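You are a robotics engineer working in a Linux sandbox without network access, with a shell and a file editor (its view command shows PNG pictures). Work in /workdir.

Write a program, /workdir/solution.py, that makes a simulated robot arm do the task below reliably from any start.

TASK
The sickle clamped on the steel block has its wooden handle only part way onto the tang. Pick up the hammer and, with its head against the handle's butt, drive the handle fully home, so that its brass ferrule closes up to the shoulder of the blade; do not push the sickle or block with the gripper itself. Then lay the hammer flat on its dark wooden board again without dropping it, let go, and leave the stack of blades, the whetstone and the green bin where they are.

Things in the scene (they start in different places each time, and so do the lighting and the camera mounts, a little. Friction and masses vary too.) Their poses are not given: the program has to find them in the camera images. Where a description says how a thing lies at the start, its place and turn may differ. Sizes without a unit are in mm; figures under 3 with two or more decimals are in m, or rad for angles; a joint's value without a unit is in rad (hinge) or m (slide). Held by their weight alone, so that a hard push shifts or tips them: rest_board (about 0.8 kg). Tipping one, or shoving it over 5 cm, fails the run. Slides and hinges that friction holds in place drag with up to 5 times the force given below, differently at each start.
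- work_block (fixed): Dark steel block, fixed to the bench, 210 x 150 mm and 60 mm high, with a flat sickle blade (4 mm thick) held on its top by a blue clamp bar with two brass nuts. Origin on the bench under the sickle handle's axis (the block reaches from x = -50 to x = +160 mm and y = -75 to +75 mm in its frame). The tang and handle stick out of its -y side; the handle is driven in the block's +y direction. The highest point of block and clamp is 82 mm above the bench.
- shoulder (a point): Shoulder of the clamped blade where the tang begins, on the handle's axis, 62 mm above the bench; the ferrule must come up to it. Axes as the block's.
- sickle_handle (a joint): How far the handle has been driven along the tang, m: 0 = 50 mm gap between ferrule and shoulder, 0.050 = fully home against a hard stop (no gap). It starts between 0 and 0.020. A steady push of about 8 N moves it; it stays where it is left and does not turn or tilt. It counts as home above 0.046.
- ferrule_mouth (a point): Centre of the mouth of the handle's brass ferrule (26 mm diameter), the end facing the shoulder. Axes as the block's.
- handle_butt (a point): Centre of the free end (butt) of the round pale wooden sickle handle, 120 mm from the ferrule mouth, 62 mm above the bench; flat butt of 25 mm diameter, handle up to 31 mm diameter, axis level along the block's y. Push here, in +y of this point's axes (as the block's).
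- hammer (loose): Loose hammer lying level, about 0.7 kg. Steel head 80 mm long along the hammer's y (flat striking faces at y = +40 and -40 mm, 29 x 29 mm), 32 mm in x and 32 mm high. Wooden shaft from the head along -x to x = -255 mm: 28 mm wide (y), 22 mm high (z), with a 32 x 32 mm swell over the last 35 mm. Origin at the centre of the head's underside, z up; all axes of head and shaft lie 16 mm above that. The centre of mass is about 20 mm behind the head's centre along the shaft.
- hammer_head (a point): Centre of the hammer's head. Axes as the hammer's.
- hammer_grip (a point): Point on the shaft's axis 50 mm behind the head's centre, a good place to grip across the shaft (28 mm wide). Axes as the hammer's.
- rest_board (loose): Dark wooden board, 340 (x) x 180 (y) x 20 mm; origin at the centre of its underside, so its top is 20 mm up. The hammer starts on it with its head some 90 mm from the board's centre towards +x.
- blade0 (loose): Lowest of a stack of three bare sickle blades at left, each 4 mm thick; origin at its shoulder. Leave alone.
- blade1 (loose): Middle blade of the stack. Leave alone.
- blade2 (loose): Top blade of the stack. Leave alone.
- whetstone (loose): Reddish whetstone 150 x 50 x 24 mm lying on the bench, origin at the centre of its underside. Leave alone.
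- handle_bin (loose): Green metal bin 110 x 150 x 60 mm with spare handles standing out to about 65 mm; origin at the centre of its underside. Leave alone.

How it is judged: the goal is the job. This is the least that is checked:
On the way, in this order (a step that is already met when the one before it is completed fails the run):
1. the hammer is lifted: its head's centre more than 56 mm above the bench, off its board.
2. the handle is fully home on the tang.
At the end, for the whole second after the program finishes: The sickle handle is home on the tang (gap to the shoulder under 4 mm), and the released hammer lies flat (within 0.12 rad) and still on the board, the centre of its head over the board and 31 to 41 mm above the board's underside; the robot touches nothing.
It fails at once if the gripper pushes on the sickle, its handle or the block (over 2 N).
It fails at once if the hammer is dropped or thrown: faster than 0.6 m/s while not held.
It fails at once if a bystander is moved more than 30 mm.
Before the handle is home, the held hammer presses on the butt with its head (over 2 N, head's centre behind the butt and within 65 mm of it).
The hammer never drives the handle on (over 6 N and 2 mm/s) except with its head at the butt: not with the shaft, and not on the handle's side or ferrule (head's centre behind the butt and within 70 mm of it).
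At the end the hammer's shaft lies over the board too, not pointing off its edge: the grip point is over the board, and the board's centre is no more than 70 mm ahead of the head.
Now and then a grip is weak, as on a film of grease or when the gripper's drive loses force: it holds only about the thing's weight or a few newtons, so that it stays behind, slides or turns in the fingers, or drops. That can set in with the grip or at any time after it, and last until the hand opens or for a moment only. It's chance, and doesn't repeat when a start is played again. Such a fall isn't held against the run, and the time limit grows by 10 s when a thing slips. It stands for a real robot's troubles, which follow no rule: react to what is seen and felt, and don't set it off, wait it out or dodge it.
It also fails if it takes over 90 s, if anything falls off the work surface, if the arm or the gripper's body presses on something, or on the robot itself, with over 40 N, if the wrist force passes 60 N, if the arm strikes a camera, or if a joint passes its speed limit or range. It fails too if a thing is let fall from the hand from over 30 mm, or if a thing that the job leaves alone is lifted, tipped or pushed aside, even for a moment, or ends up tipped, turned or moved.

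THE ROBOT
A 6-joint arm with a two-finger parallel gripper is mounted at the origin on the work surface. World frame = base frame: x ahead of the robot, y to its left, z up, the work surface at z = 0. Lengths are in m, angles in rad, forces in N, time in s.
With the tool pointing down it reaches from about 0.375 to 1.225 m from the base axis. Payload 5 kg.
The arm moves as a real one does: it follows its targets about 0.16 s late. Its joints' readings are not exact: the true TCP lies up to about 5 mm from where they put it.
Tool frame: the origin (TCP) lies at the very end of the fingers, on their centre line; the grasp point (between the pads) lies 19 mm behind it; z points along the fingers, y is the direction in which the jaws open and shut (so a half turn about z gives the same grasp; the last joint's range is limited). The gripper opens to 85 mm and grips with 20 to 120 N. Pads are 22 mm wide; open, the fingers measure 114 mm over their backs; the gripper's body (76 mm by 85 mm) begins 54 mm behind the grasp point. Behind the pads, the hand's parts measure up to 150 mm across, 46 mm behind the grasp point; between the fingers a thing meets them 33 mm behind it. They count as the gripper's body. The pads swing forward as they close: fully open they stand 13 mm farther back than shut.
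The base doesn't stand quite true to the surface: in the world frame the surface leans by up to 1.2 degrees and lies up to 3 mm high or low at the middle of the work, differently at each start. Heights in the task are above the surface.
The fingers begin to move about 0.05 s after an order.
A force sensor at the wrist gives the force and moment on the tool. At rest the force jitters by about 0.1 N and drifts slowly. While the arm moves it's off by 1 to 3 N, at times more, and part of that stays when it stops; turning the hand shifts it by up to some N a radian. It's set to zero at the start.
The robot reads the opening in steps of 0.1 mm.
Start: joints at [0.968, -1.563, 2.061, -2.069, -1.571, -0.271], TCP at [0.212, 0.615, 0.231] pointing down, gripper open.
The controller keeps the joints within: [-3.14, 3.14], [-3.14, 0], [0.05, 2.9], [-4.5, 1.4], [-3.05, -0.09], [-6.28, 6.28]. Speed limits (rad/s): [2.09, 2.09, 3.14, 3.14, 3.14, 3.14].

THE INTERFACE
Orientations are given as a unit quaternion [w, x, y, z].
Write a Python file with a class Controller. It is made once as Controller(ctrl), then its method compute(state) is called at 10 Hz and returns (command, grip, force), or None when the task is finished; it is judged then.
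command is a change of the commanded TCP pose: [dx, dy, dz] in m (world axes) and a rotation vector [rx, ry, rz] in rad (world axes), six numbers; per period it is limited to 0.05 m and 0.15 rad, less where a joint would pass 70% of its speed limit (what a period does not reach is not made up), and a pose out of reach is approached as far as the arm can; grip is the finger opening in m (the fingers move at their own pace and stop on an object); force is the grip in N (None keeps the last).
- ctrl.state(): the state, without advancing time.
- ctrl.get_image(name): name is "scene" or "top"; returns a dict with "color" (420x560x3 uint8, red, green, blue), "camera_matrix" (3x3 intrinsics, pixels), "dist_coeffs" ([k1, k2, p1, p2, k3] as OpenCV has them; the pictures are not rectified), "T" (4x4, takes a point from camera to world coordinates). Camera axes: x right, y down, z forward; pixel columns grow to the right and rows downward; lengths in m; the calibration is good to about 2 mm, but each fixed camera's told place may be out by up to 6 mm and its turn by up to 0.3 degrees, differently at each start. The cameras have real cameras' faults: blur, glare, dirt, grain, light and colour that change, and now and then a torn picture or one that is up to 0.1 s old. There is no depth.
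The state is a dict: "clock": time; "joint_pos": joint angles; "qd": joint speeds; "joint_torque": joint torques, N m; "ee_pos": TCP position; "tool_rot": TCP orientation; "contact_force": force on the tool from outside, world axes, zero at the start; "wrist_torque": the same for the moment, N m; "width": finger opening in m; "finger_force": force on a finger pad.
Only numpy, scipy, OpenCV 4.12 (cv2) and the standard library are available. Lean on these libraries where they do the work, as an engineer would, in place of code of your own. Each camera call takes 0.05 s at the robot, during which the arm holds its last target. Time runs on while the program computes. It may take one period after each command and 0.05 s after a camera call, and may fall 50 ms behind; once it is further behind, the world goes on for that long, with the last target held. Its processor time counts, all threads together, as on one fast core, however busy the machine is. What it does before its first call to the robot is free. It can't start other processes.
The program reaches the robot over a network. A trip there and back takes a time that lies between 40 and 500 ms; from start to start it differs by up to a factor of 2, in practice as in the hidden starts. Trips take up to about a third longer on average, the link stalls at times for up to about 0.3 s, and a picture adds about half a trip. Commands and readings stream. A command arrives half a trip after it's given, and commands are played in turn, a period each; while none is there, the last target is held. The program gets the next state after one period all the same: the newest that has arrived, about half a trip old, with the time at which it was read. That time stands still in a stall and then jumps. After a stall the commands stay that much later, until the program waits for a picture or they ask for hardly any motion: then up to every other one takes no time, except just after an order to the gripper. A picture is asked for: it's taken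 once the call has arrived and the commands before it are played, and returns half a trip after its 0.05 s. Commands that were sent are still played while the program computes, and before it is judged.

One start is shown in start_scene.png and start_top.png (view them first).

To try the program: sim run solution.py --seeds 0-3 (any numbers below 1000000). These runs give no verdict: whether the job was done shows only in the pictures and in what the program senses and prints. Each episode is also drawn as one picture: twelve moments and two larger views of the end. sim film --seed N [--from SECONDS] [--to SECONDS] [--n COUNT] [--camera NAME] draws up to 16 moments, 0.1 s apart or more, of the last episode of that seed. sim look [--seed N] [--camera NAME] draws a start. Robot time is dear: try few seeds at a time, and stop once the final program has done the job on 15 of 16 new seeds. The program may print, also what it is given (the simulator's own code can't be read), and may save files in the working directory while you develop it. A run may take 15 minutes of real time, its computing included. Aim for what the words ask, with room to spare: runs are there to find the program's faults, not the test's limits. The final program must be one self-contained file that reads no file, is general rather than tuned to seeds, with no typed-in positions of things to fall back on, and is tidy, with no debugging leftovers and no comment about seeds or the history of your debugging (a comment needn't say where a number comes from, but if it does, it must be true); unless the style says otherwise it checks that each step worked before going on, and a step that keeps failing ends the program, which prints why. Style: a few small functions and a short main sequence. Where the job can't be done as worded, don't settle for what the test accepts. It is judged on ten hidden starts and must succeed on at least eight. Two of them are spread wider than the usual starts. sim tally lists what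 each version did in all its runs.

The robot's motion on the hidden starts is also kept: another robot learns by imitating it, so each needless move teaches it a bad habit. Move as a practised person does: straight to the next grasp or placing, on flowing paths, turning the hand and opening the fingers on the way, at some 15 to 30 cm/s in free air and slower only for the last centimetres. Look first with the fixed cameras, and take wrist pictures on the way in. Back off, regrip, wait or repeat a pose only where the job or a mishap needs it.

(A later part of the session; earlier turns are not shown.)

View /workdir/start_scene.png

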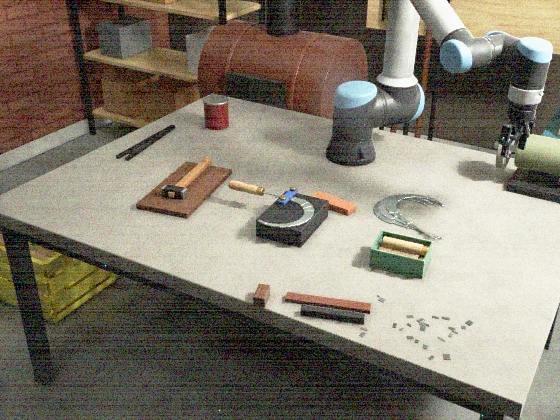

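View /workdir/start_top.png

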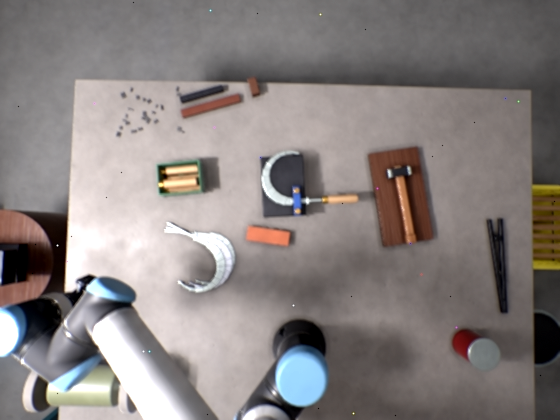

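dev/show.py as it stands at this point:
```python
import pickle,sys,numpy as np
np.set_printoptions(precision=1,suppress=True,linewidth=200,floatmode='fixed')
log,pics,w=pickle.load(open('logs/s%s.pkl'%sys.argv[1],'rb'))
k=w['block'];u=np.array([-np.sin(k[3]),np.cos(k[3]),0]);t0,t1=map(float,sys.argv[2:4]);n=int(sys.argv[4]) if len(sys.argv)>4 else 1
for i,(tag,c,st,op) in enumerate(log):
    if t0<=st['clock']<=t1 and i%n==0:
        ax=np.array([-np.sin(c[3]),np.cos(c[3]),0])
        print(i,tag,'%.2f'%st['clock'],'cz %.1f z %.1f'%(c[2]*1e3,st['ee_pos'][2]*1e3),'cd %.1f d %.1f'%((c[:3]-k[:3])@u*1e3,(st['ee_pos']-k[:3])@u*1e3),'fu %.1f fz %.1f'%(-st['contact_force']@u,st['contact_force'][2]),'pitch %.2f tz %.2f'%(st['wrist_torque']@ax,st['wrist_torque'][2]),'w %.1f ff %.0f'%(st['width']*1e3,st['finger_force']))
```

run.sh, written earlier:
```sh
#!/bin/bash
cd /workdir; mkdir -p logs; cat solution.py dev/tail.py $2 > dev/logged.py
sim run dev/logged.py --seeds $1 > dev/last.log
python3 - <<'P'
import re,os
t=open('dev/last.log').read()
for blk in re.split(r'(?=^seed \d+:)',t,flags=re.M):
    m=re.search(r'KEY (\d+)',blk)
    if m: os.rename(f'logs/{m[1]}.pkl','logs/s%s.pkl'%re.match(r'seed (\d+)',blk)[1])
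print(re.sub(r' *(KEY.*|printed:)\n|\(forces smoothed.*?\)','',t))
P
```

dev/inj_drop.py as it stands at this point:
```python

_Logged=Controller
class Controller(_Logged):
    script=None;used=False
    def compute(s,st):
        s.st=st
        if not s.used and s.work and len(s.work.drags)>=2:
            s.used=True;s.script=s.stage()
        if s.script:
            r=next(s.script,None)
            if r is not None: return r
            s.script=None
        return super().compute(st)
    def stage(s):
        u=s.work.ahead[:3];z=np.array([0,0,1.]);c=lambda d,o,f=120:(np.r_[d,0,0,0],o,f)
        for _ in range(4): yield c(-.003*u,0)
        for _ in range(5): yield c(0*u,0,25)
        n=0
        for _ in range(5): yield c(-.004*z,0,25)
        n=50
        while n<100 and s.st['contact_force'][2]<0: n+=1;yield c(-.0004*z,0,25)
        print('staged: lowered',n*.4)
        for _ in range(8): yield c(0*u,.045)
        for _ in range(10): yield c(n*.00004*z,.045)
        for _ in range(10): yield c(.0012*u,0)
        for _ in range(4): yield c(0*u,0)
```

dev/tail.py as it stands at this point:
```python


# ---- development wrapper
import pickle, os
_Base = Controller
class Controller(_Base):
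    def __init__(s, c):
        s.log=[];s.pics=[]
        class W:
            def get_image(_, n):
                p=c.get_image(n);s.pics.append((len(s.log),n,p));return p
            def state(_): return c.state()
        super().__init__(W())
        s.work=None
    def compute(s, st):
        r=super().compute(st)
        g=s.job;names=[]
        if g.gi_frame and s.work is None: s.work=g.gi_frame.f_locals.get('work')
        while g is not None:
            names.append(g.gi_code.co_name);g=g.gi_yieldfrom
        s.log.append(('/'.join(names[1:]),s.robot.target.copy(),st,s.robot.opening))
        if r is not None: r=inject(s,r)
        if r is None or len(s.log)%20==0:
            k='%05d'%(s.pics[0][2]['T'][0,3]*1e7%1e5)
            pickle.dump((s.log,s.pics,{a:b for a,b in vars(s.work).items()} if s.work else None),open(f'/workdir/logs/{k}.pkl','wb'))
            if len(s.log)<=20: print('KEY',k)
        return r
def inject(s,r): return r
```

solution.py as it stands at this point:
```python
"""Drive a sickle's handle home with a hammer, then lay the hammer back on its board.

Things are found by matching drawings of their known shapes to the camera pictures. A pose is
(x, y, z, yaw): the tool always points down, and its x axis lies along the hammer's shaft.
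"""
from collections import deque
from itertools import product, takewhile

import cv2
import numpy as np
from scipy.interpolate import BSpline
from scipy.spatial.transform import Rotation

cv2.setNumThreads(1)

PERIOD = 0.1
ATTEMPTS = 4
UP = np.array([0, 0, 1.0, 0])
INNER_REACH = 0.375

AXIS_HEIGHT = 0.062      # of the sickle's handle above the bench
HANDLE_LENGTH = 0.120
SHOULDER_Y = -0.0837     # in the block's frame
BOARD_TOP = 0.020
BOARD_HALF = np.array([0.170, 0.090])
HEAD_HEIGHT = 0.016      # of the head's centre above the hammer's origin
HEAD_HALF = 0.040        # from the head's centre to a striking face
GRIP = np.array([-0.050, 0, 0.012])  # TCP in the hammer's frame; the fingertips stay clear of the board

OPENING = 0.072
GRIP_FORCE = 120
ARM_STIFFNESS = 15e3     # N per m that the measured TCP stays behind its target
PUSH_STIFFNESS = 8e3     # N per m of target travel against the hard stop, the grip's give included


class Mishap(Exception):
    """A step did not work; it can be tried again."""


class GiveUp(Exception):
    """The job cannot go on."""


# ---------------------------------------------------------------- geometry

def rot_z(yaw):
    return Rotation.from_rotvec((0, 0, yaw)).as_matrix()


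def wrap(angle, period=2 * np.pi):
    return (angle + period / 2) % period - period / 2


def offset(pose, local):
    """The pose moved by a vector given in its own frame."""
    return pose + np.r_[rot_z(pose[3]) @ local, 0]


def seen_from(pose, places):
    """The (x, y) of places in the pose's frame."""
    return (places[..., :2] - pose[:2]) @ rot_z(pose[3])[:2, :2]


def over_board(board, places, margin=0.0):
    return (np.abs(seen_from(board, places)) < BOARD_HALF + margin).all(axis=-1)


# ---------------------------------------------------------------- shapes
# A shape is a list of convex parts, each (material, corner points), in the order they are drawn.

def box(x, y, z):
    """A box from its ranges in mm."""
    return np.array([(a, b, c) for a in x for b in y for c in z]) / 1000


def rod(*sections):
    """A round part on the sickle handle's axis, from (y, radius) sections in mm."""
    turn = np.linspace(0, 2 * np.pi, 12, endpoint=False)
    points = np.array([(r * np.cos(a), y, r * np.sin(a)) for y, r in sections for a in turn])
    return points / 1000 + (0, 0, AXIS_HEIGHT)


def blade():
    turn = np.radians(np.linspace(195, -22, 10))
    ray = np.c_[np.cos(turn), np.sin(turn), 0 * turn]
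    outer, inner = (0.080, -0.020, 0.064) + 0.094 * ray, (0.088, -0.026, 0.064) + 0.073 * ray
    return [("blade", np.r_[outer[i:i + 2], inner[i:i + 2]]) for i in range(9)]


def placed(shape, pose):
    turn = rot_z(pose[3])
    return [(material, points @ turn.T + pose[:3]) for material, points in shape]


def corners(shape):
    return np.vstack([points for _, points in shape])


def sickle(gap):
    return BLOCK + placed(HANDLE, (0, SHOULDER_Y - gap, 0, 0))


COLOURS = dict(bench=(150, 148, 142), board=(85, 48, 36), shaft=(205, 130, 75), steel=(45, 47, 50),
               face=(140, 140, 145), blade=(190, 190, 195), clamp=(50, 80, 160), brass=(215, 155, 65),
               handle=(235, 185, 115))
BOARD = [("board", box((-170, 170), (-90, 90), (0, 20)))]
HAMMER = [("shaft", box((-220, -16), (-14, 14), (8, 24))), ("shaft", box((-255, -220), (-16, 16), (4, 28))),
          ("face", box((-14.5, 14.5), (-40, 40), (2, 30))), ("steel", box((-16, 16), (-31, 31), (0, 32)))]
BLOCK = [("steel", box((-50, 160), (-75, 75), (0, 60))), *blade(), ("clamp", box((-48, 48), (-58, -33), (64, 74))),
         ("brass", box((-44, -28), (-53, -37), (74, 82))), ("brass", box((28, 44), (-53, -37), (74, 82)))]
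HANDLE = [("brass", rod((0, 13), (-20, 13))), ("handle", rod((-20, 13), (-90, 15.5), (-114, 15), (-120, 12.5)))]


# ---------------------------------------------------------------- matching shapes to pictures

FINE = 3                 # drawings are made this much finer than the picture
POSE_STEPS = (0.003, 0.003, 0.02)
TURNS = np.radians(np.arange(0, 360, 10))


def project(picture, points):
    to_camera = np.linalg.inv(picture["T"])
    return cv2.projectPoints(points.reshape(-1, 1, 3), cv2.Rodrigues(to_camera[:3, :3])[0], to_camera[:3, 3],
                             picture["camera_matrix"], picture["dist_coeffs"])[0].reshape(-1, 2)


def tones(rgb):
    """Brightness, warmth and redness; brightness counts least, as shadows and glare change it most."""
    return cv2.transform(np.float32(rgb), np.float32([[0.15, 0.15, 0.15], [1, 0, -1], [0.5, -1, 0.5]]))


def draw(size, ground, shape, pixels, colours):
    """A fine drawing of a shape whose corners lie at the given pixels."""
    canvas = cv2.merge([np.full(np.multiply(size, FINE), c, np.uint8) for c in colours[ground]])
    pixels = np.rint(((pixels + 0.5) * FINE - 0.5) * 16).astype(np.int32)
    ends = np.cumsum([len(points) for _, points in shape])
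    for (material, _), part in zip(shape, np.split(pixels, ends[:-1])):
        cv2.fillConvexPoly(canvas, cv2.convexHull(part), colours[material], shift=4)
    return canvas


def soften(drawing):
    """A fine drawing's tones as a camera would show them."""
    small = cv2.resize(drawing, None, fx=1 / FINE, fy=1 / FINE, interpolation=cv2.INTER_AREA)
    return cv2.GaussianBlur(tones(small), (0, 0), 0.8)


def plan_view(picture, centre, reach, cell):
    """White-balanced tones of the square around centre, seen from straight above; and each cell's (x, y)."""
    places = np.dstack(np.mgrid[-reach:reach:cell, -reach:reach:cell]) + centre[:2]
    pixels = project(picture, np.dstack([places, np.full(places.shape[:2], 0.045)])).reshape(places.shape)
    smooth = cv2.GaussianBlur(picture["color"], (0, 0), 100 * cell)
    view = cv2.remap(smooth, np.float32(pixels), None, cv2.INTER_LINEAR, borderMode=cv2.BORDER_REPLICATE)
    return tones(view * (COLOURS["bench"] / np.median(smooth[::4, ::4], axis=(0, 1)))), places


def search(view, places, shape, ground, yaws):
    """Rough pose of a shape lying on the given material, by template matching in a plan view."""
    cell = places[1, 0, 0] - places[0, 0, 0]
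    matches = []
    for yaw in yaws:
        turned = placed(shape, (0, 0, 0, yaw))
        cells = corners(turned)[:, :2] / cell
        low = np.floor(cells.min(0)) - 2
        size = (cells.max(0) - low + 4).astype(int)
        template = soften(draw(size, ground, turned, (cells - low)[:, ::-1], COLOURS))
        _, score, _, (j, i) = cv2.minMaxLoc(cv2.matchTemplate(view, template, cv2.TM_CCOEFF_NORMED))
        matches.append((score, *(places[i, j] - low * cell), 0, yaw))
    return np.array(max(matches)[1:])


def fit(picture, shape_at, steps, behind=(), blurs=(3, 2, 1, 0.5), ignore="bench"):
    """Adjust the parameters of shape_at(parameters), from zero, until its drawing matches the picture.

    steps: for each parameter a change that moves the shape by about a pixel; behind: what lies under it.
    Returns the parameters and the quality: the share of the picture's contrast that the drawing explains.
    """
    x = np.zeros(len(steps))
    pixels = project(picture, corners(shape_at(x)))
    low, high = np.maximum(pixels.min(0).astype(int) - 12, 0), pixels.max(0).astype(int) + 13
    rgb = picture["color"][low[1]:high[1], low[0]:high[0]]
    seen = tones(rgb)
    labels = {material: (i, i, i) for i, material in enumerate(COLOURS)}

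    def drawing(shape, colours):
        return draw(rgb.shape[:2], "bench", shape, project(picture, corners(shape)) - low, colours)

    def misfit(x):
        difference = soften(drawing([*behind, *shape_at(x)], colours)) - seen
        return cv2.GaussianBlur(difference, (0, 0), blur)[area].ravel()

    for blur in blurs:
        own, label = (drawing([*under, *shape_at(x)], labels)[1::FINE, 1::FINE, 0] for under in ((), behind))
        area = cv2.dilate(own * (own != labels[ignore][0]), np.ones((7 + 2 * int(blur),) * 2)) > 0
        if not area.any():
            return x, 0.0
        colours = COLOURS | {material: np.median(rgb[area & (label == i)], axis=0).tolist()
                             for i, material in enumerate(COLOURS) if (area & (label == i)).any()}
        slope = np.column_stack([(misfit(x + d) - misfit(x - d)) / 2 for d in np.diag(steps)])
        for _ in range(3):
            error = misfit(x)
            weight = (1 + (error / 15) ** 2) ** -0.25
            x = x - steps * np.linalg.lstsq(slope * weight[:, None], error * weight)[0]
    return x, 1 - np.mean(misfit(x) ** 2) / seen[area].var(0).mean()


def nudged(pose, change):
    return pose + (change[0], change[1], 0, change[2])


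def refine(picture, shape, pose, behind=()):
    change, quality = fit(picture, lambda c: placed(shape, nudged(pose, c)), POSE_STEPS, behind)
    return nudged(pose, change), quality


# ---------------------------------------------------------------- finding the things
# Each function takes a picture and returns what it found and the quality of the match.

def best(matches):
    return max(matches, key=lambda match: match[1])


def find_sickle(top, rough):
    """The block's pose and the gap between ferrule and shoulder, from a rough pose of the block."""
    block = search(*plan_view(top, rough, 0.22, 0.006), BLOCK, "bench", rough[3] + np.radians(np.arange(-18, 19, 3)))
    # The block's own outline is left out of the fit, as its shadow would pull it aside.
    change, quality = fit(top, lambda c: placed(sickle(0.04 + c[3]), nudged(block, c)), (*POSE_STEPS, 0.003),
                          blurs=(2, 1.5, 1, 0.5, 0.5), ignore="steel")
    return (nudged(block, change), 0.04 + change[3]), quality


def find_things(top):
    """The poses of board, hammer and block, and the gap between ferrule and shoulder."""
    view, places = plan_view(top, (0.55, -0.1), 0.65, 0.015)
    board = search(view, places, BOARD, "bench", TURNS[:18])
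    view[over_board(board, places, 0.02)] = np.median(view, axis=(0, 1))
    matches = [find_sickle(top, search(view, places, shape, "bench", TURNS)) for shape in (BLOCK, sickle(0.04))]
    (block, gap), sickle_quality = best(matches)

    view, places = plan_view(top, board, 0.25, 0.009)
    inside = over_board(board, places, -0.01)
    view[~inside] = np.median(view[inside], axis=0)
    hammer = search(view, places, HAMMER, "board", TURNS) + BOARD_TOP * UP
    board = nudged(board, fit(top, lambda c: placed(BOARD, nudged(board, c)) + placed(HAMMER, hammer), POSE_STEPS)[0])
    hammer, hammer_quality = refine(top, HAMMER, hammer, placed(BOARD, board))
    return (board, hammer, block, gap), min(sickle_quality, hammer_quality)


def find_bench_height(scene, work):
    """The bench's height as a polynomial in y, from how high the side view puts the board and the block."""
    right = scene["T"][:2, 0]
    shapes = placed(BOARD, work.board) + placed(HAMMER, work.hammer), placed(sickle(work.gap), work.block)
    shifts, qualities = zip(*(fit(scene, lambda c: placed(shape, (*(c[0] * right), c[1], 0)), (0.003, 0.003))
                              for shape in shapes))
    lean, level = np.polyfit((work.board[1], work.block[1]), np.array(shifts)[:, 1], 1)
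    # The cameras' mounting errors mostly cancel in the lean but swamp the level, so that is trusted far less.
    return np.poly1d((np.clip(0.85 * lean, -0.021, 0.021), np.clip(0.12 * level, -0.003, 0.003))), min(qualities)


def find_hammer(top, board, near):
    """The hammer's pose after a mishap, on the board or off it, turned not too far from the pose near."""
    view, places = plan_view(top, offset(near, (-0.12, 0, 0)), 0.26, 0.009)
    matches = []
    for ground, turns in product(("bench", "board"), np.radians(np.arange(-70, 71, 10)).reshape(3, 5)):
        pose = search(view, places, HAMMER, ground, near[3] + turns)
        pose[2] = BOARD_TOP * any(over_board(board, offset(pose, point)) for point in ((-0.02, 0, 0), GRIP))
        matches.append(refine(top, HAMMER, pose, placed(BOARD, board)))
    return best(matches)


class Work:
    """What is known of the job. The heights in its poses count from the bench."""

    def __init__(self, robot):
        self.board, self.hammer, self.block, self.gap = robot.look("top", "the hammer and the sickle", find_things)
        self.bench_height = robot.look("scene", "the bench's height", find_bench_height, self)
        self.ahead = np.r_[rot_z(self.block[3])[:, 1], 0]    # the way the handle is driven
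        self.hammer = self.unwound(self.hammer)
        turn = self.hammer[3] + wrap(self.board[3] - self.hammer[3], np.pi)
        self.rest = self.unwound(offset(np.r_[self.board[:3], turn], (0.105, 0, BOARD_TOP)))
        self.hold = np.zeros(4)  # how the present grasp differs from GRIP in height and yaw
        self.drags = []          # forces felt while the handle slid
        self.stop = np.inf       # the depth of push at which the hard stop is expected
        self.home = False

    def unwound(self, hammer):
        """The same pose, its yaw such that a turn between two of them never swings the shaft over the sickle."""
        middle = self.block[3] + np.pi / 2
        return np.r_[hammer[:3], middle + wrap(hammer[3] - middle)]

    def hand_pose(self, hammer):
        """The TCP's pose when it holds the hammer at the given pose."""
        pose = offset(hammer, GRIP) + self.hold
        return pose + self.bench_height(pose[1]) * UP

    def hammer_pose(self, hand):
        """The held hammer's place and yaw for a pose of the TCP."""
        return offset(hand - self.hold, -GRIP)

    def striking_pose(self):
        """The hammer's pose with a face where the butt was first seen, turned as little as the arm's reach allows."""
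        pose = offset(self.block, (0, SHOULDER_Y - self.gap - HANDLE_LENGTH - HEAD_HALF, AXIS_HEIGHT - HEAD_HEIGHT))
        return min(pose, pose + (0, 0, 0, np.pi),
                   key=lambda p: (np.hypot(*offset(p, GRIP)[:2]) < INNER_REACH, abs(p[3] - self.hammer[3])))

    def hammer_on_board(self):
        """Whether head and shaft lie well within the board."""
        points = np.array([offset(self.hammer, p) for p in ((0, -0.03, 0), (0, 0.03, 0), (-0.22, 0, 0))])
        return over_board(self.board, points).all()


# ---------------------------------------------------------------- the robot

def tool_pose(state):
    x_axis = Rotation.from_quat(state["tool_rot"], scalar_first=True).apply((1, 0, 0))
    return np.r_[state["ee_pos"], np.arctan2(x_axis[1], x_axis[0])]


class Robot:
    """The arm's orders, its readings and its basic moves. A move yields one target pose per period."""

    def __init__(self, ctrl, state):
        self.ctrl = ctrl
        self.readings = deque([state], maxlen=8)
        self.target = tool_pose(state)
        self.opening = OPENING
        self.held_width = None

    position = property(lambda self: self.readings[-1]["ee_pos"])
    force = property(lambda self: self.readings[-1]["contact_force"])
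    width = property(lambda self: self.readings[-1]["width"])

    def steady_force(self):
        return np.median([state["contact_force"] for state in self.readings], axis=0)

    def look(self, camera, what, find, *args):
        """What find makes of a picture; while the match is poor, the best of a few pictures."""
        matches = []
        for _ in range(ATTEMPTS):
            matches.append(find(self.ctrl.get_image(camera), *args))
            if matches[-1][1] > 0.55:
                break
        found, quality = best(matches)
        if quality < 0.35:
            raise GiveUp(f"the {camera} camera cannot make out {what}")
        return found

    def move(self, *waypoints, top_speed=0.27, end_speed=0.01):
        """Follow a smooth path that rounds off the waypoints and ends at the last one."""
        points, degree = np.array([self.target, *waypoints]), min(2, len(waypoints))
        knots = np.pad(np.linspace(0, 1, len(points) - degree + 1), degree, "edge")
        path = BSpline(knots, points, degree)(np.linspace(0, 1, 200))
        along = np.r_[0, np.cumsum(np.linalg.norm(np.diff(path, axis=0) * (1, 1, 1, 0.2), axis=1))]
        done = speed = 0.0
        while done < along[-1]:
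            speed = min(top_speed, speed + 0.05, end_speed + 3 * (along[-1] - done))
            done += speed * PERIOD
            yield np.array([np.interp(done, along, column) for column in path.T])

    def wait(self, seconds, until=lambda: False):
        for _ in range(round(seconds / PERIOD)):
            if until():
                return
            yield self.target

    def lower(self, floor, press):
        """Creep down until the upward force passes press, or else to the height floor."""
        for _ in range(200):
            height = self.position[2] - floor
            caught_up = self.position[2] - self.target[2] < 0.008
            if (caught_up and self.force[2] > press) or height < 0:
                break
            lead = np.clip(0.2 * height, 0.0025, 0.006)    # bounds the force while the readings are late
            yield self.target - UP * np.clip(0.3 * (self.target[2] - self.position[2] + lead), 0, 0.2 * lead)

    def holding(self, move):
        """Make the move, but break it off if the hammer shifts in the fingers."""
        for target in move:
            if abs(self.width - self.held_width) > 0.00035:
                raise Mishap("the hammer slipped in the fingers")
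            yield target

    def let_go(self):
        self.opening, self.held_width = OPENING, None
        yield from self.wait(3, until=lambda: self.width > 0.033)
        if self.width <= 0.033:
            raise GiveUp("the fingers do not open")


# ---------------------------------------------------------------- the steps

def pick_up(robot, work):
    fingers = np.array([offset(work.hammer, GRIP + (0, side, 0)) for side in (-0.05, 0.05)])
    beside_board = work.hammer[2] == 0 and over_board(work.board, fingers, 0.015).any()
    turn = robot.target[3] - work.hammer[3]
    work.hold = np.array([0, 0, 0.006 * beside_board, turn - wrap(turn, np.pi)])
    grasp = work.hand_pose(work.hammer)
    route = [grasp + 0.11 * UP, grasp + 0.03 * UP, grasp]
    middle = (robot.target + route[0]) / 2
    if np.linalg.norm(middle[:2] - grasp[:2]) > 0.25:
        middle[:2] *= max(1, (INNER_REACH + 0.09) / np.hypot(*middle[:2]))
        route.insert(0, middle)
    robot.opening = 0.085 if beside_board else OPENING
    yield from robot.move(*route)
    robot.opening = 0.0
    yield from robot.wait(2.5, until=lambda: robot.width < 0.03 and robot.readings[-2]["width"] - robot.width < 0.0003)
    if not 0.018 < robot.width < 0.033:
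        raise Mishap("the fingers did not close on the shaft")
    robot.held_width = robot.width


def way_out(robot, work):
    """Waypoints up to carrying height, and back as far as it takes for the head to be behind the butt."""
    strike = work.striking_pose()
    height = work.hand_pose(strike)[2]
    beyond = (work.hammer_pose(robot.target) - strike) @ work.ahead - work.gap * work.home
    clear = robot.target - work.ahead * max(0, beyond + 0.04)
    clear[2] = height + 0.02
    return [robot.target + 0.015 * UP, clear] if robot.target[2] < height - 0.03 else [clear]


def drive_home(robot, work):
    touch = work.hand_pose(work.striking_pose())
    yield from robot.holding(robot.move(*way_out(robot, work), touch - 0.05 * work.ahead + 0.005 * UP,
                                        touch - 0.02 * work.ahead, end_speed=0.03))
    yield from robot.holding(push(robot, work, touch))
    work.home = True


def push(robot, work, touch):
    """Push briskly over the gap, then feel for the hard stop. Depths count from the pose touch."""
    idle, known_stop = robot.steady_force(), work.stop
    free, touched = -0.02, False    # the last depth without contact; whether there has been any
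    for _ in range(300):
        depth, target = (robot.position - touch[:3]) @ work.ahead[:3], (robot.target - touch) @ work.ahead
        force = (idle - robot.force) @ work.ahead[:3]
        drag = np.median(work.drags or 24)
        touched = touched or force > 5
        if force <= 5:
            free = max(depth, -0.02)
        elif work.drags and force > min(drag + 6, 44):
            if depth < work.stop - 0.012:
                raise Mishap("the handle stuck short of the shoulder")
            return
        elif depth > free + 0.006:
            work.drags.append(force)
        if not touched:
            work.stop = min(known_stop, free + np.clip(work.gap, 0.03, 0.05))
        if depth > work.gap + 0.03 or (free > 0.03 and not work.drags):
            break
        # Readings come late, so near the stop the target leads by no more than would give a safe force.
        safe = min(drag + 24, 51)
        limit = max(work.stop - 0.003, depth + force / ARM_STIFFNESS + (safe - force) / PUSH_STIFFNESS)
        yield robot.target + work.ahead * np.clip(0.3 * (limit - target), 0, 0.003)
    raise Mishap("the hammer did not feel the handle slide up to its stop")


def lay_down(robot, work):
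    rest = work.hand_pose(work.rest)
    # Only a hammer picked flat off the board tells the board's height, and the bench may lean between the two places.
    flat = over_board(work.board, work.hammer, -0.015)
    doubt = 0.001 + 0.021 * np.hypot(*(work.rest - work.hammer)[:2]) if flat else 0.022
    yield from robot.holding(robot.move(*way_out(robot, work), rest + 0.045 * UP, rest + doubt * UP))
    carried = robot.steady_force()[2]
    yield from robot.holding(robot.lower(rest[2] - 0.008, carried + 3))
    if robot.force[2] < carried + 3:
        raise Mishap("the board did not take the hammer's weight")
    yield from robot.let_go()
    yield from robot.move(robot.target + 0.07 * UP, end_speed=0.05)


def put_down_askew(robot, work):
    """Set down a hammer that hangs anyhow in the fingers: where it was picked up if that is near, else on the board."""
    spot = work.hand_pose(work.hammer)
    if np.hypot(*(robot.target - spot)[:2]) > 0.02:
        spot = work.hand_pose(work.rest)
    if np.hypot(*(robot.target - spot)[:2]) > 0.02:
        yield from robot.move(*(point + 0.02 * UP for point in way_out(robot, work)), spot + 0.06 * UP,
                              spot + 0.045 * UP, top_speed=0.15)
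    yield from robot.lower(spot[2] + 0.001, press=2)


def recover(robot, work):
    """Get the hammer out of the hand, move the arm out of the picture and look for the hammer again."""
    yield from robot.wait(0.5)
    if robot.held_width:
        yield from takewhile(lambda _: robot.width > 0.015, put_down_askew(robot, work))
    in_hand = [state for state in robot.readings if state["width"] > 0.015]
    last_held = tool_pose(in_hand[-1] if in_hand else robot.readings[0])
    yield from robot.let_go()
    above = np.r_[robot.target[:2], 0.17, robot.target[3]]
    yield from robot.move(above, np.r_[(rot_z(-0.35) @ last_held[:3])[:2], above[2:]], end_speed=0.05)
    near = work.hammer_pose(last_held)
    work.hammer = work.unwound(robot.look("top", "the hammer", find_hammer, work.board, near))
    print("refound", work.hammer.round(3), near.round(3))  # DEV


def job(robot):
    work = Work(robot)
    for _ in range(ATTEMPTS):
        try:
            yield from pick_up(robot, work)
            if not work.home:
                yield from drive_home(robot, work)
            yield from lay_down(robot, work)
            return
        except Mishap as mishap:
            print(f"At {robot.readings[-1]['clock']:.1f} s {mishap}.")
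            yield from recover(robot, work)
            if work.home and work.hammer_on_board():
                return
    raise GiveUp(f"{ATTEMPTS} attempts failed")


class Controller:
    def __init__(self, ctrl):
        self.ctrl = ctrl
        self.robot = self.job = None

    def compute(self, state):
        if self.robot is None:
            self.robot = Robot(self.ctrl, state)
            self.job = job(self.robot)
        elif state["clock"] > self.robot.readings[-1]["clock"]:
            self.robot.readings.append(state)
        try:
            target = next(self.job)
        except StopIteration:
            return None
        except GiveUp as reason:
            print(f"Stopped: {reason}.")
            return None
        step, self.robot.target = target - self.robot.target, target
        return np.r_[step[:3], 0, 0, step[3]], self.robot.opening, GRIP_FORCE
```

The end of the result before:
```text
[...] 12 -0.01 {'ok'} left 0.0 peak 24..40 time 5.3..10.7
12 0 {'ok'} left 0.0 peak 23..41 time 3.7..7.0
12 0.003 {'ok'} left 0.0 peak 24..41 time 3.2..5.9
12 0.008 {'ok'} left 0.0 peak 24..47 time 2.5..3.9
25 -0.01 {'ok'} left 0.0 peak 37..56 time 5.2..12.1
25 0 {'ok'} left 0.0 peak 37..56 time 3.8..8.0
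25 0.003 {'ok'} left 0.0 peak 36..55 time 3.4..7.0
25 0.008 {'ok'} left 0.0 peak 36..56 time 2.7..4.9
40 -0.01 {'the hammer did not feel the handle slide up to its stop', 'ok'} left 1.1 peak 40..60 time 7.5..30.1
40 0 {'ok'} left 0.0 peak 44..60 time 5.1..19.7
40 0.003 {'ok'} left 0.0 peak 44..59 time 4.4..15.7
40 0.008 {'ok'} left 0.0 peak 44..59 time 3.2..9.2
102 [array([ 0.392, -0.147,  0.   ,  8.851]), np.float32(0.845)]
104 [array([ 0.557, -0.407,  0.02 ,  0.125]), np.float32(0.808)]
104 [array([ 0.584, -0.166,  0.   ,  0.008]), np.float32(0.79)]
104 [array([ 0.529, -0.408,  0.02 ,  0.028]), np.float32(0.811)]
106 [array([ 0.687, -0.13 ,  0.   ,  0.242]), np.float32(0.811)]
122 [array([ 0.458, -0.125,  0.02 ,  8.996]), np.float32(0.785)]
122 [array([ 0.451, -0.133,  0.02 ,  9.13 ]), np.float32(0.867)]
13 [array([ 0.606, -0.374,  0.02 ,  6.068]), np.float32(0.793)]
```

```bash
cd /workdir; python3 - <<'E'
t=open('solution.py').read()
a='''        self.bench_height = robot.look("scene", "the bench's height", find_bench_height, self)
'''
assert a in t
t=t.replace(a,'''        try:
            self.bench_height = robot.look("scene", "the bench's height", find_bench_height, self)
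        except GiveUp as reason:
            print(f"Taking the bench as level: {reason}.")
            self.bench_height = np.poly1d(0.0)
''')
open('solution.py','w').write(t)
t=open('dev/inj_drop.py').read()
open('dev/inj_home.py','w').write(t.replace("len(s.work.drags)>=2","s.work.home"))
open('dev/inj_pitch.py','w').write('''
_Logged=Controller
class Controller(_Logged):
    script=None;used=False;fake=False
    def compute(s,st):
        s.st=st
        if not s.used and s.work and s.robot.opening==0:
            s.used=True;s.script=s.stage()
        if s.script:
            r=next(s.script,None)
            if r is not None: return r
            s.script=None
        if s.used and not s.fake and s.robot.held_width and abs(s.robot.target-s.work.hand_pose(s.work.hammer))[1]>.08:
            s.fake=True;s.robot.held_width+=.001
        return super().compute(st)
    def stage(s):
        y=rot_z(s.work.hammer[3])[:,1];z=np.array([0,0,1.]);c=lambda d,r,o:(np.r_[d,r],o,120)
        for _ in range(6): yield c(0*z,0*z,.06)
        for _ in range(8): yield c(.0002*z,-.055*y,.06)
        for _ in range(4): yield c(0*z,0*z,.06)
        for _ in range(8): yield c(0*z,0*z,0)
        for _ in range(8): yield c(.0048*z,0*z,0)
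        for _ in range(8): yield c(0*z,.055*y,0)
        for _ in range(6): yield c(0*z,0*z,0)
        s.robot.target=s.robot.target+.04*UP
        print('staged pitch')
''')
E
dev/run.sh 108 dev/inj_pitch.py; dev/run.sh 110,117 dev/inj_home.py; python3 dev/show.py 108 11 22 3
```

```text
seed 108: stopped at 13.04 s: the program stopped with an error, or used up its computing time (13.04 s, 1.07 s of it while the program computed)
  peaks : {'wrist_N': 10.93, 'joint_speed': 0.3}
    Traceback (most recent call last):
      File "/workdir/dev/logged.py", line 581, in compute
        return super().compute(st)
               ~~~~~~~~~~~~~~~^^^^
      File "/workdir/dev/logged.py", line 558, in compute
        names.append(g.gi_code.co_name);g=g.gi_yieldfrom
                     ^^^^^^^^^
    AttributeError: 'itertools.takewhile' object has no attribute 'gi_code'
    staged pitch
    At 12.4 s the hammer slipped in the fingers.
seed 108 drawn, picture: /workdir/pics/film_62_108.png
1 run

seed 110: ran (40.18 s, 1.28 s of it while the program computed)
  peaks : {'wrist_N': 31.8, 'joint_speed': 0.31}
    staged: lowered 40.0
    At 23.2 s the hammer slipped in the fingers.
    refound [ 0.594 -0.116  0.     3.537] [ 0.594 -0.11   0.044  3.52 ]
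seed 117: stopped at 7.33 s: the program stopped with an error, or used up its computing time (7.33 s, 0.48 s of it while the program computed)
  peaks : {'wrist_N': 17.54, 'joint_speed': 0.33}
    Traceback (most recent call last):
      File "/workdir/dev/logged.py", line 579, in compute
        return super().compute(st)
               ~~~~~~~~~~~~~~~^^^^
      File "/workdir/dev/logged.py", line 558, in compute
        names.append(g.gi_code.co_name);g=g.gi_yieldfrom
                     ^^^^^^^^^
    AttributeError: 'itertools.takewhile' object has no attribute 'gi_code'
    At 6.7 s the hammer slipped in the fingers.
seed 110 drawn, picture: /workdir/pics/film_64_110.png
seed 117 drawn, picture: /workdir/pics/film_64_117.png
2 run

51 pick_up/wait 11.72 cz 69.5 z 69.0 cd -481.3 d -480.9 fu 0.4 fz -6.1 pitch 0.10 tz -0.00 w 25.1 ff 119
54 drive_home/holding 12.01 cz 73.8 z 69.0 cd -456.8 d -480.9 fu 0.7 fz -6.3 pitch 0.09 tz 0.01 w 25.1 ff 119
57 drive_home/holding 12.32 cz 68.6 z 71.4 cd -395.1 d -476.3 fu 1.2 fz -6.6 pitch 0.19 tz -0.01 w 25.1 ff 119
```

```bash
cd /workdir; sed -i 's/while g is not None:/while hasattr(g,"gi_code"):/' dev/tail.py; dev/run.sh 108 dev/inj_pitch.py; dev/run.sh 117 dev/inj_home.py; python3 dev/show.py 108 12 22 3; python3 dev/show.py 110 28 40 4
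```

```text
seed 108: ran (32.13 s, 0.78 s of it while the program computed)
  peaks : {'wrist_N': 30.02, 'joint_speed': 0.3}
    staged pitch
    At 12.0 s the hammer slipped in the fingers.
    refound [ 0.503 -0.314  0.02  -0.04 ] [ 0.513 -0.314  0.046 -0.027]
seed 108 drawn, picture: /workdir/pics/film_65_108.png
1 run

seed 117: ran (39.4 s, 1.07 s of it while the program computed)
  peaks : {'wrist_N': 28.97, 'joint_speed': 0.33}
    staged: lowered 30.400000000000002
    At 19.1 s the hammer slipped in the fingers.
    refound [ 0.557 -0.094  0.     0.077] [ 0.556 -0.09   0.045 -6.152]
    At 25.1 s the hammer slipped in the fingers.
    refound [ 0.557 -0.085  0.     0.089] [ 5.570e-01 -9.400e-02  4.000e-03 -6.206e+00]
seed 117 drawn, picture: /workdir/pics/film_66_117.png
1 run

60 recover/wait 12.19 cz 68.6 z 72.1 cd -395.2 d -440.1 fu 1.1 fz -6.5 pitch 0.15 tz 0.00 w 25.1 ff 119
63 recover 12.49 cz 73.6 z 68.4 cd -395.4 d -398.0 fu -0.3 fz -6.4 pitch 0.00 tz -0.01 w 25.1 ff 119
66 recover 12.79 cz 94.0 z 68.2 cd -416.6 d -394.9 fu 0.4 fz -6.3 pitch 0.07 tz 0.01 w 25.1 ff 119
69 recover 13.08 cz 89.7 z 80.8 cd -446.5 d -398.8 fu -1.0 fz -7.1 pitch -0.04 tz 0.01 w 25.1 ff 119
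72 recover 13.39 cz 81.2 z 92.4 cd -459.3 d -425.5 fu 0.7 fz -5.7 pitch 0.09 tz 0.01 w 25.1 ff 119
75 recover 13.69 cz 74.9 z 86.8 cd -461.2 d -450.4 fu 1.0 fz -6.2 pitch 0.17 tz 0.00 w 25.1 ff 119
78 recover 13.99 cz 74.0 z 78.7 cd -461.2 d -459.5 fu 0.3 fz -5.7 pitch 0.11 tz 0.02 w 25.1 ff 119
81 recover 14.28 cz 70.8 z 74.5 cd -461.2 d -460.7 fu 0.8 fz -6.2 pitch 0.07 tz 0.00 w 25.1 ff 119
84 recover 14.59 cz 68.5 z 72.6 cd -461.2 d -460.8 fu 0.8 fz -6.1 pitch 0.08 tz 0.01 w 25.1 ff 119
87 recover 14.88 cz 65.9 z 69.8 cd -461.2 d -460.8 fu 0.1 fz -6.5 pitch 0.09 tz -0.01 w 25.1 ff 119
90 recover 15.19 cz 63.3 z 67.3 cd -461.2 d -460.8 fu 0.0 fz -6.1 pitch 0.09 tz 0.01 w 25.1 ff 119
93 recover 15.49 cz 60.7 z 64.7 cd -461.2 d -460.8 fu 0.4 fz -5.9 pitch 0.08 tz 0.01 w 25.1 ff 119
96 recover 15.79 cz 58.2 z 62.2 cd -461.2 d -460.8 fu 0.4 fz -6.3 pitch 0.09 tz -0.02 w 25.1 ff 119
99 recover 16.09 cz 55.7 z 59.6 cd -461.2 d -460.8 fu 0.4 fz -6.1 pitch 0.08 tz 0.00 w 25.1 ff 119
102 recover/let_go/wait 16.39 cz 54.2 z 57.5 cd -461.2 d -461.3 fu -0.1 fz 5.5 pitch 0.20 tz 0.04 w 25.1 ff 120
105 recover/let_go/wait 16.69 cz 54.2 z 55.9 cd -461.2 d -461.9 fu -1.4 fz 19.3 pitch 0.33 tz 0.11 w 25.1 ff 121
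108 recover/move 16.99 cz 83.9 z 54.2 cd -463.9 d -461.2 fu 0.2 fz 0.2 pitch 0.00 tz 0.01 w 66.6 ff 0
111 recover/move 17.29 cz 139.7 z 60.4 cd -495.2 d -461.3 fu 0.4 fz -0.8 pitch -0.03 tz 0.01 w 71.9 ff 0
114 recover/move 17.59 cz 165.1 z 100.8 cd -551.2 d -470.7 fu -1.2 fz -0.7 pitch -0.09 tz 0.01 w 71.9 ff 0
117 recover/move 17.89 cz 169.8 z 148.0 cd -593.8 d -511.9 fu 0.3 fz 2.0 pitch -0.02 tz 0.01 w 71.9 ff 0
120 pick_up/move 18.19 cz 169.2 z 166.7 cd -600.1 d -566.5 fu 0.3 fz 0.3 pitch 0.07 tz 0.00 w 71.9 ff 0
123 pick_up/move 19.07 cz 161.3 z 170.0 cd -566.5 d -603.8 fu 0.3 fz -0.2 pitch 0.00 tz -0.00 w 71.9 ff 0
126 pick_up/move 19.38 cz 142.5 z 167.4 cd -508.3 d -592.1 fu 1.0 fz 0.0 pitch 0.05 tz 0.00 w 71.9 ff 0
129 pick_up/move 19.68 cz 98.3 z 156.4 cd -460.8 d -550.0 fu 1.3 fz 0.4 pitch 0.01 tz -0.01 w 71.9 ff 0
132 pick_up/move 19.97 cz 51.0 z 134.2 cd -460.8 d -494.6 fu 0.6 fz 0.0 pitch -0.02 tz 0.01 w 71.9 ff 0
135 pick_up/move 20.27 cz 34.7 z 81.3 cd -460.8 d -463.0 fu 0.5 fz -0.9 pitch -0.05 tz 0.01 w 71.9 ff 0
138 pick_up/move 20.57 cz 29.6 z 46.5 cd -460.8 d -460.9 fu 0.1 fz -0.4 pitch -0.02 tz 0.01 w 71.9 ff 0
141 pick_up/wait 20.88 cz 29.6 z 33.0 cd -460.8 d -460.8 fu 0.3 fz -0.2 pitch 0.00 tz -0.00 w 71.9 ff 0
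144 pick_up/wait 21.17 cz 29.6 z 29.7 cd -460.8 d -460.8 fu 0.6 fz -0.1 pitch -0.03 tz 0.01 w 46.6 ff 0
147 drive_home/holding 21.48 cz 34.6 z 30.2 cd -460.6 d -461.3 fu -0.9 fz 13.6 pitch 0.58 tz 0.04 w 25.1 ff 118
150 drive_home/holding 21.77 cz 66.7 z 30.2 cd -440.5 d -461.3 fu -0.1 fz 11.5 pitch 0.38 tz 0.03 w 25.1 ff 118
160 pick_up/move 28.36 cz 16.1 z 79.1 cd -257.0 d -262.6 fu 0.0 fz 0.2 pitch -0.12 tz -0.00 w 71.9 ff 0
164 pick_up/wait 28.75 cz 9.9 z 26.2 cd -257.0 d -257.0 fu -0.4 fz -0.1 pitch -0.02 tz -0.01 w 71.9 ff 0
168 pick_up/wait 29.15 cz 9.9 z 11.4 cd -257.0 d -256.9 fu 0.2 fz -0.0 pitch -0.02 tz -0.01 w 69.6 ff 0
172 lay_down/holding 29.56 cz 14.9 z 10.7 cd -257.3 d -257.6 fu -1.9 fz 16.0 pitch 0.91 tz 0.04 w 25.3 ff 117
176 lay_down/holding 29.95 cz 66.5 z 10.8 cd -281.5 d -257.5 fu 1.7 fz 0.7 pitch -0.61 tz 0.04 w 25.3 ff 118
180 lay_down/holding 30.36 cz 75.2 z 43.8 cd -301.4 d -267.8 fu -1.1 fz -6.9 pitch -0.55 tz 0.02 w 25.3 ff 118
184 lay_down/holding 30.75 cz 71.5 z 72.8 cd -316.9 d -293.6 fu -0.2 fz -8.8 pitch -0.16 tz -0.01 w 25.3 ff 118
188 lay_down/holding 31.16 cz 60.8 z 73.9 cd -323.7 d -310.5 fu 0.6 fz -8.5 pitch -0.15 tz -0.02 w 25.3 ff 118
192 lay_down/holding 31.56 cz 52.1 z 65.1 cd -324.8 d -321.3 fu -0.4 fz -7.0 pitch -0.01 tz -0.01 w 25.3 ff 118
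196 lay_down/holding 31.95 cz 50.9 z 55.1 cd -324.8 d -324.0 fu -0.7 fz -7.5 pitch -0.11 tz -0.01 w 25.3 ff 118
200 lay_down/holding 32.36 cz 47.0 z 51.3 cd -324.8 d -324.2 fu -0.5 fz -7.3 pitch -0.16 tz -0.03 w 25.3 ff 118
204 lay_down/holding 32.75 cz 44.4 z 48.1 cd -324.8 d -324.2 fu -0.3 fz -7.9 pitch -0.14 tz -0.02 w 25.3 ff 118
208 lay_down/holding 33.16 cz 41.8 z 45.2 cd -324.8 d -324.2 fu -0.1 fz -7.5 pitch -0.15 tz -0.03 w 25.3 ff 118
212 lay_down/holding 33.56 cz 39.6 z 42.5 cd -324.8 d -324.2 fu -0.2 fz -6.9 pitch -0.14 tz -0.02 w 25.3 ff 118
216 lay_down/holding 33.96 cz 37.6 z 40.2 cd -324.8 d -324.2 fu -0.4 fz -7.4 pitch -0.14 tz -0.04 w 25.3 ff 118
220 lay_down/holding 34.36 cz 35.8 z 38.1 cd -324.8 d -324.2 fu -0.2 fz -7.4 pitch -0.14 tz -0.02 w 25.3 ff 118
224 lay_down/holding 34.76 cz 34.2 z 36.2 cd -324.8 d -324.2 fu -0.7 fz -7.5 pitch -0.13 tz -0.01 w 25.3 ff 118
228 lay_down/holding 35.16 cz 32.7 z 34.5 cd -324.8 d -324.2 fu -0.4 fz -7.4 pitch -0.14 tz -0.01 w 25.3 ff 118
232 lay_down/holding 35.56 cz 31.3 z 33.0 cd -324.8 d -324.2 fu -0.0 fz -7.1 pitch -0.14 tz -0.02 w 25.3 ff 118
236 lay_down/holding 35.96 cz 29.9 z 31.6 cd -324.8 d -324.2 fu -0.4 fz -7.5 pitch -0.13 tz -0.02 w 25.3 ff 118
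240 lay_down/holding 36.36 cz 28.5 z 30.1 cd -324.8 d -324.2 fu -0.1 fz -7.5 pitch -0.15 tz -0.02 w 25.3 ff 118
244 lay_down/holding 36.76 cz 27.0 z 28.7 cd -324.8 d -324.2 fu -0.4 fz -7.2 pitch -0.14 tz -0.02 w 25.3 ff 118
248 lay_down/holding 37.16 cz 25.6 z 27.3 cd -324.8 d -324.2 fu -0.3 fz -7.5 pitch -0.14 tz -0.03 w 25.3 ff 118
252 lay_down/let_go/wait 37.56 cz 25.3 z 26.6 cd -324.8 d -325.1 fu -5.6 fz 19.4 pitch 1.43 tz 0.04 w 25.3 ff 122
256 lay_down/move 37.96 cz 40.3 z 25.3 cd -324.8 d -324.8 fu -0.4 fz -0.1 pitch -0.04 tz -0.01 w 58.4 ff 0
260 lay_down/move 38.36 cz 92.5 z 28.2 cd -324.8 d -324.7 fu -0.6 fz -0.6 pitch -0.03 tz -0.02 w 71.9 ff 0
```

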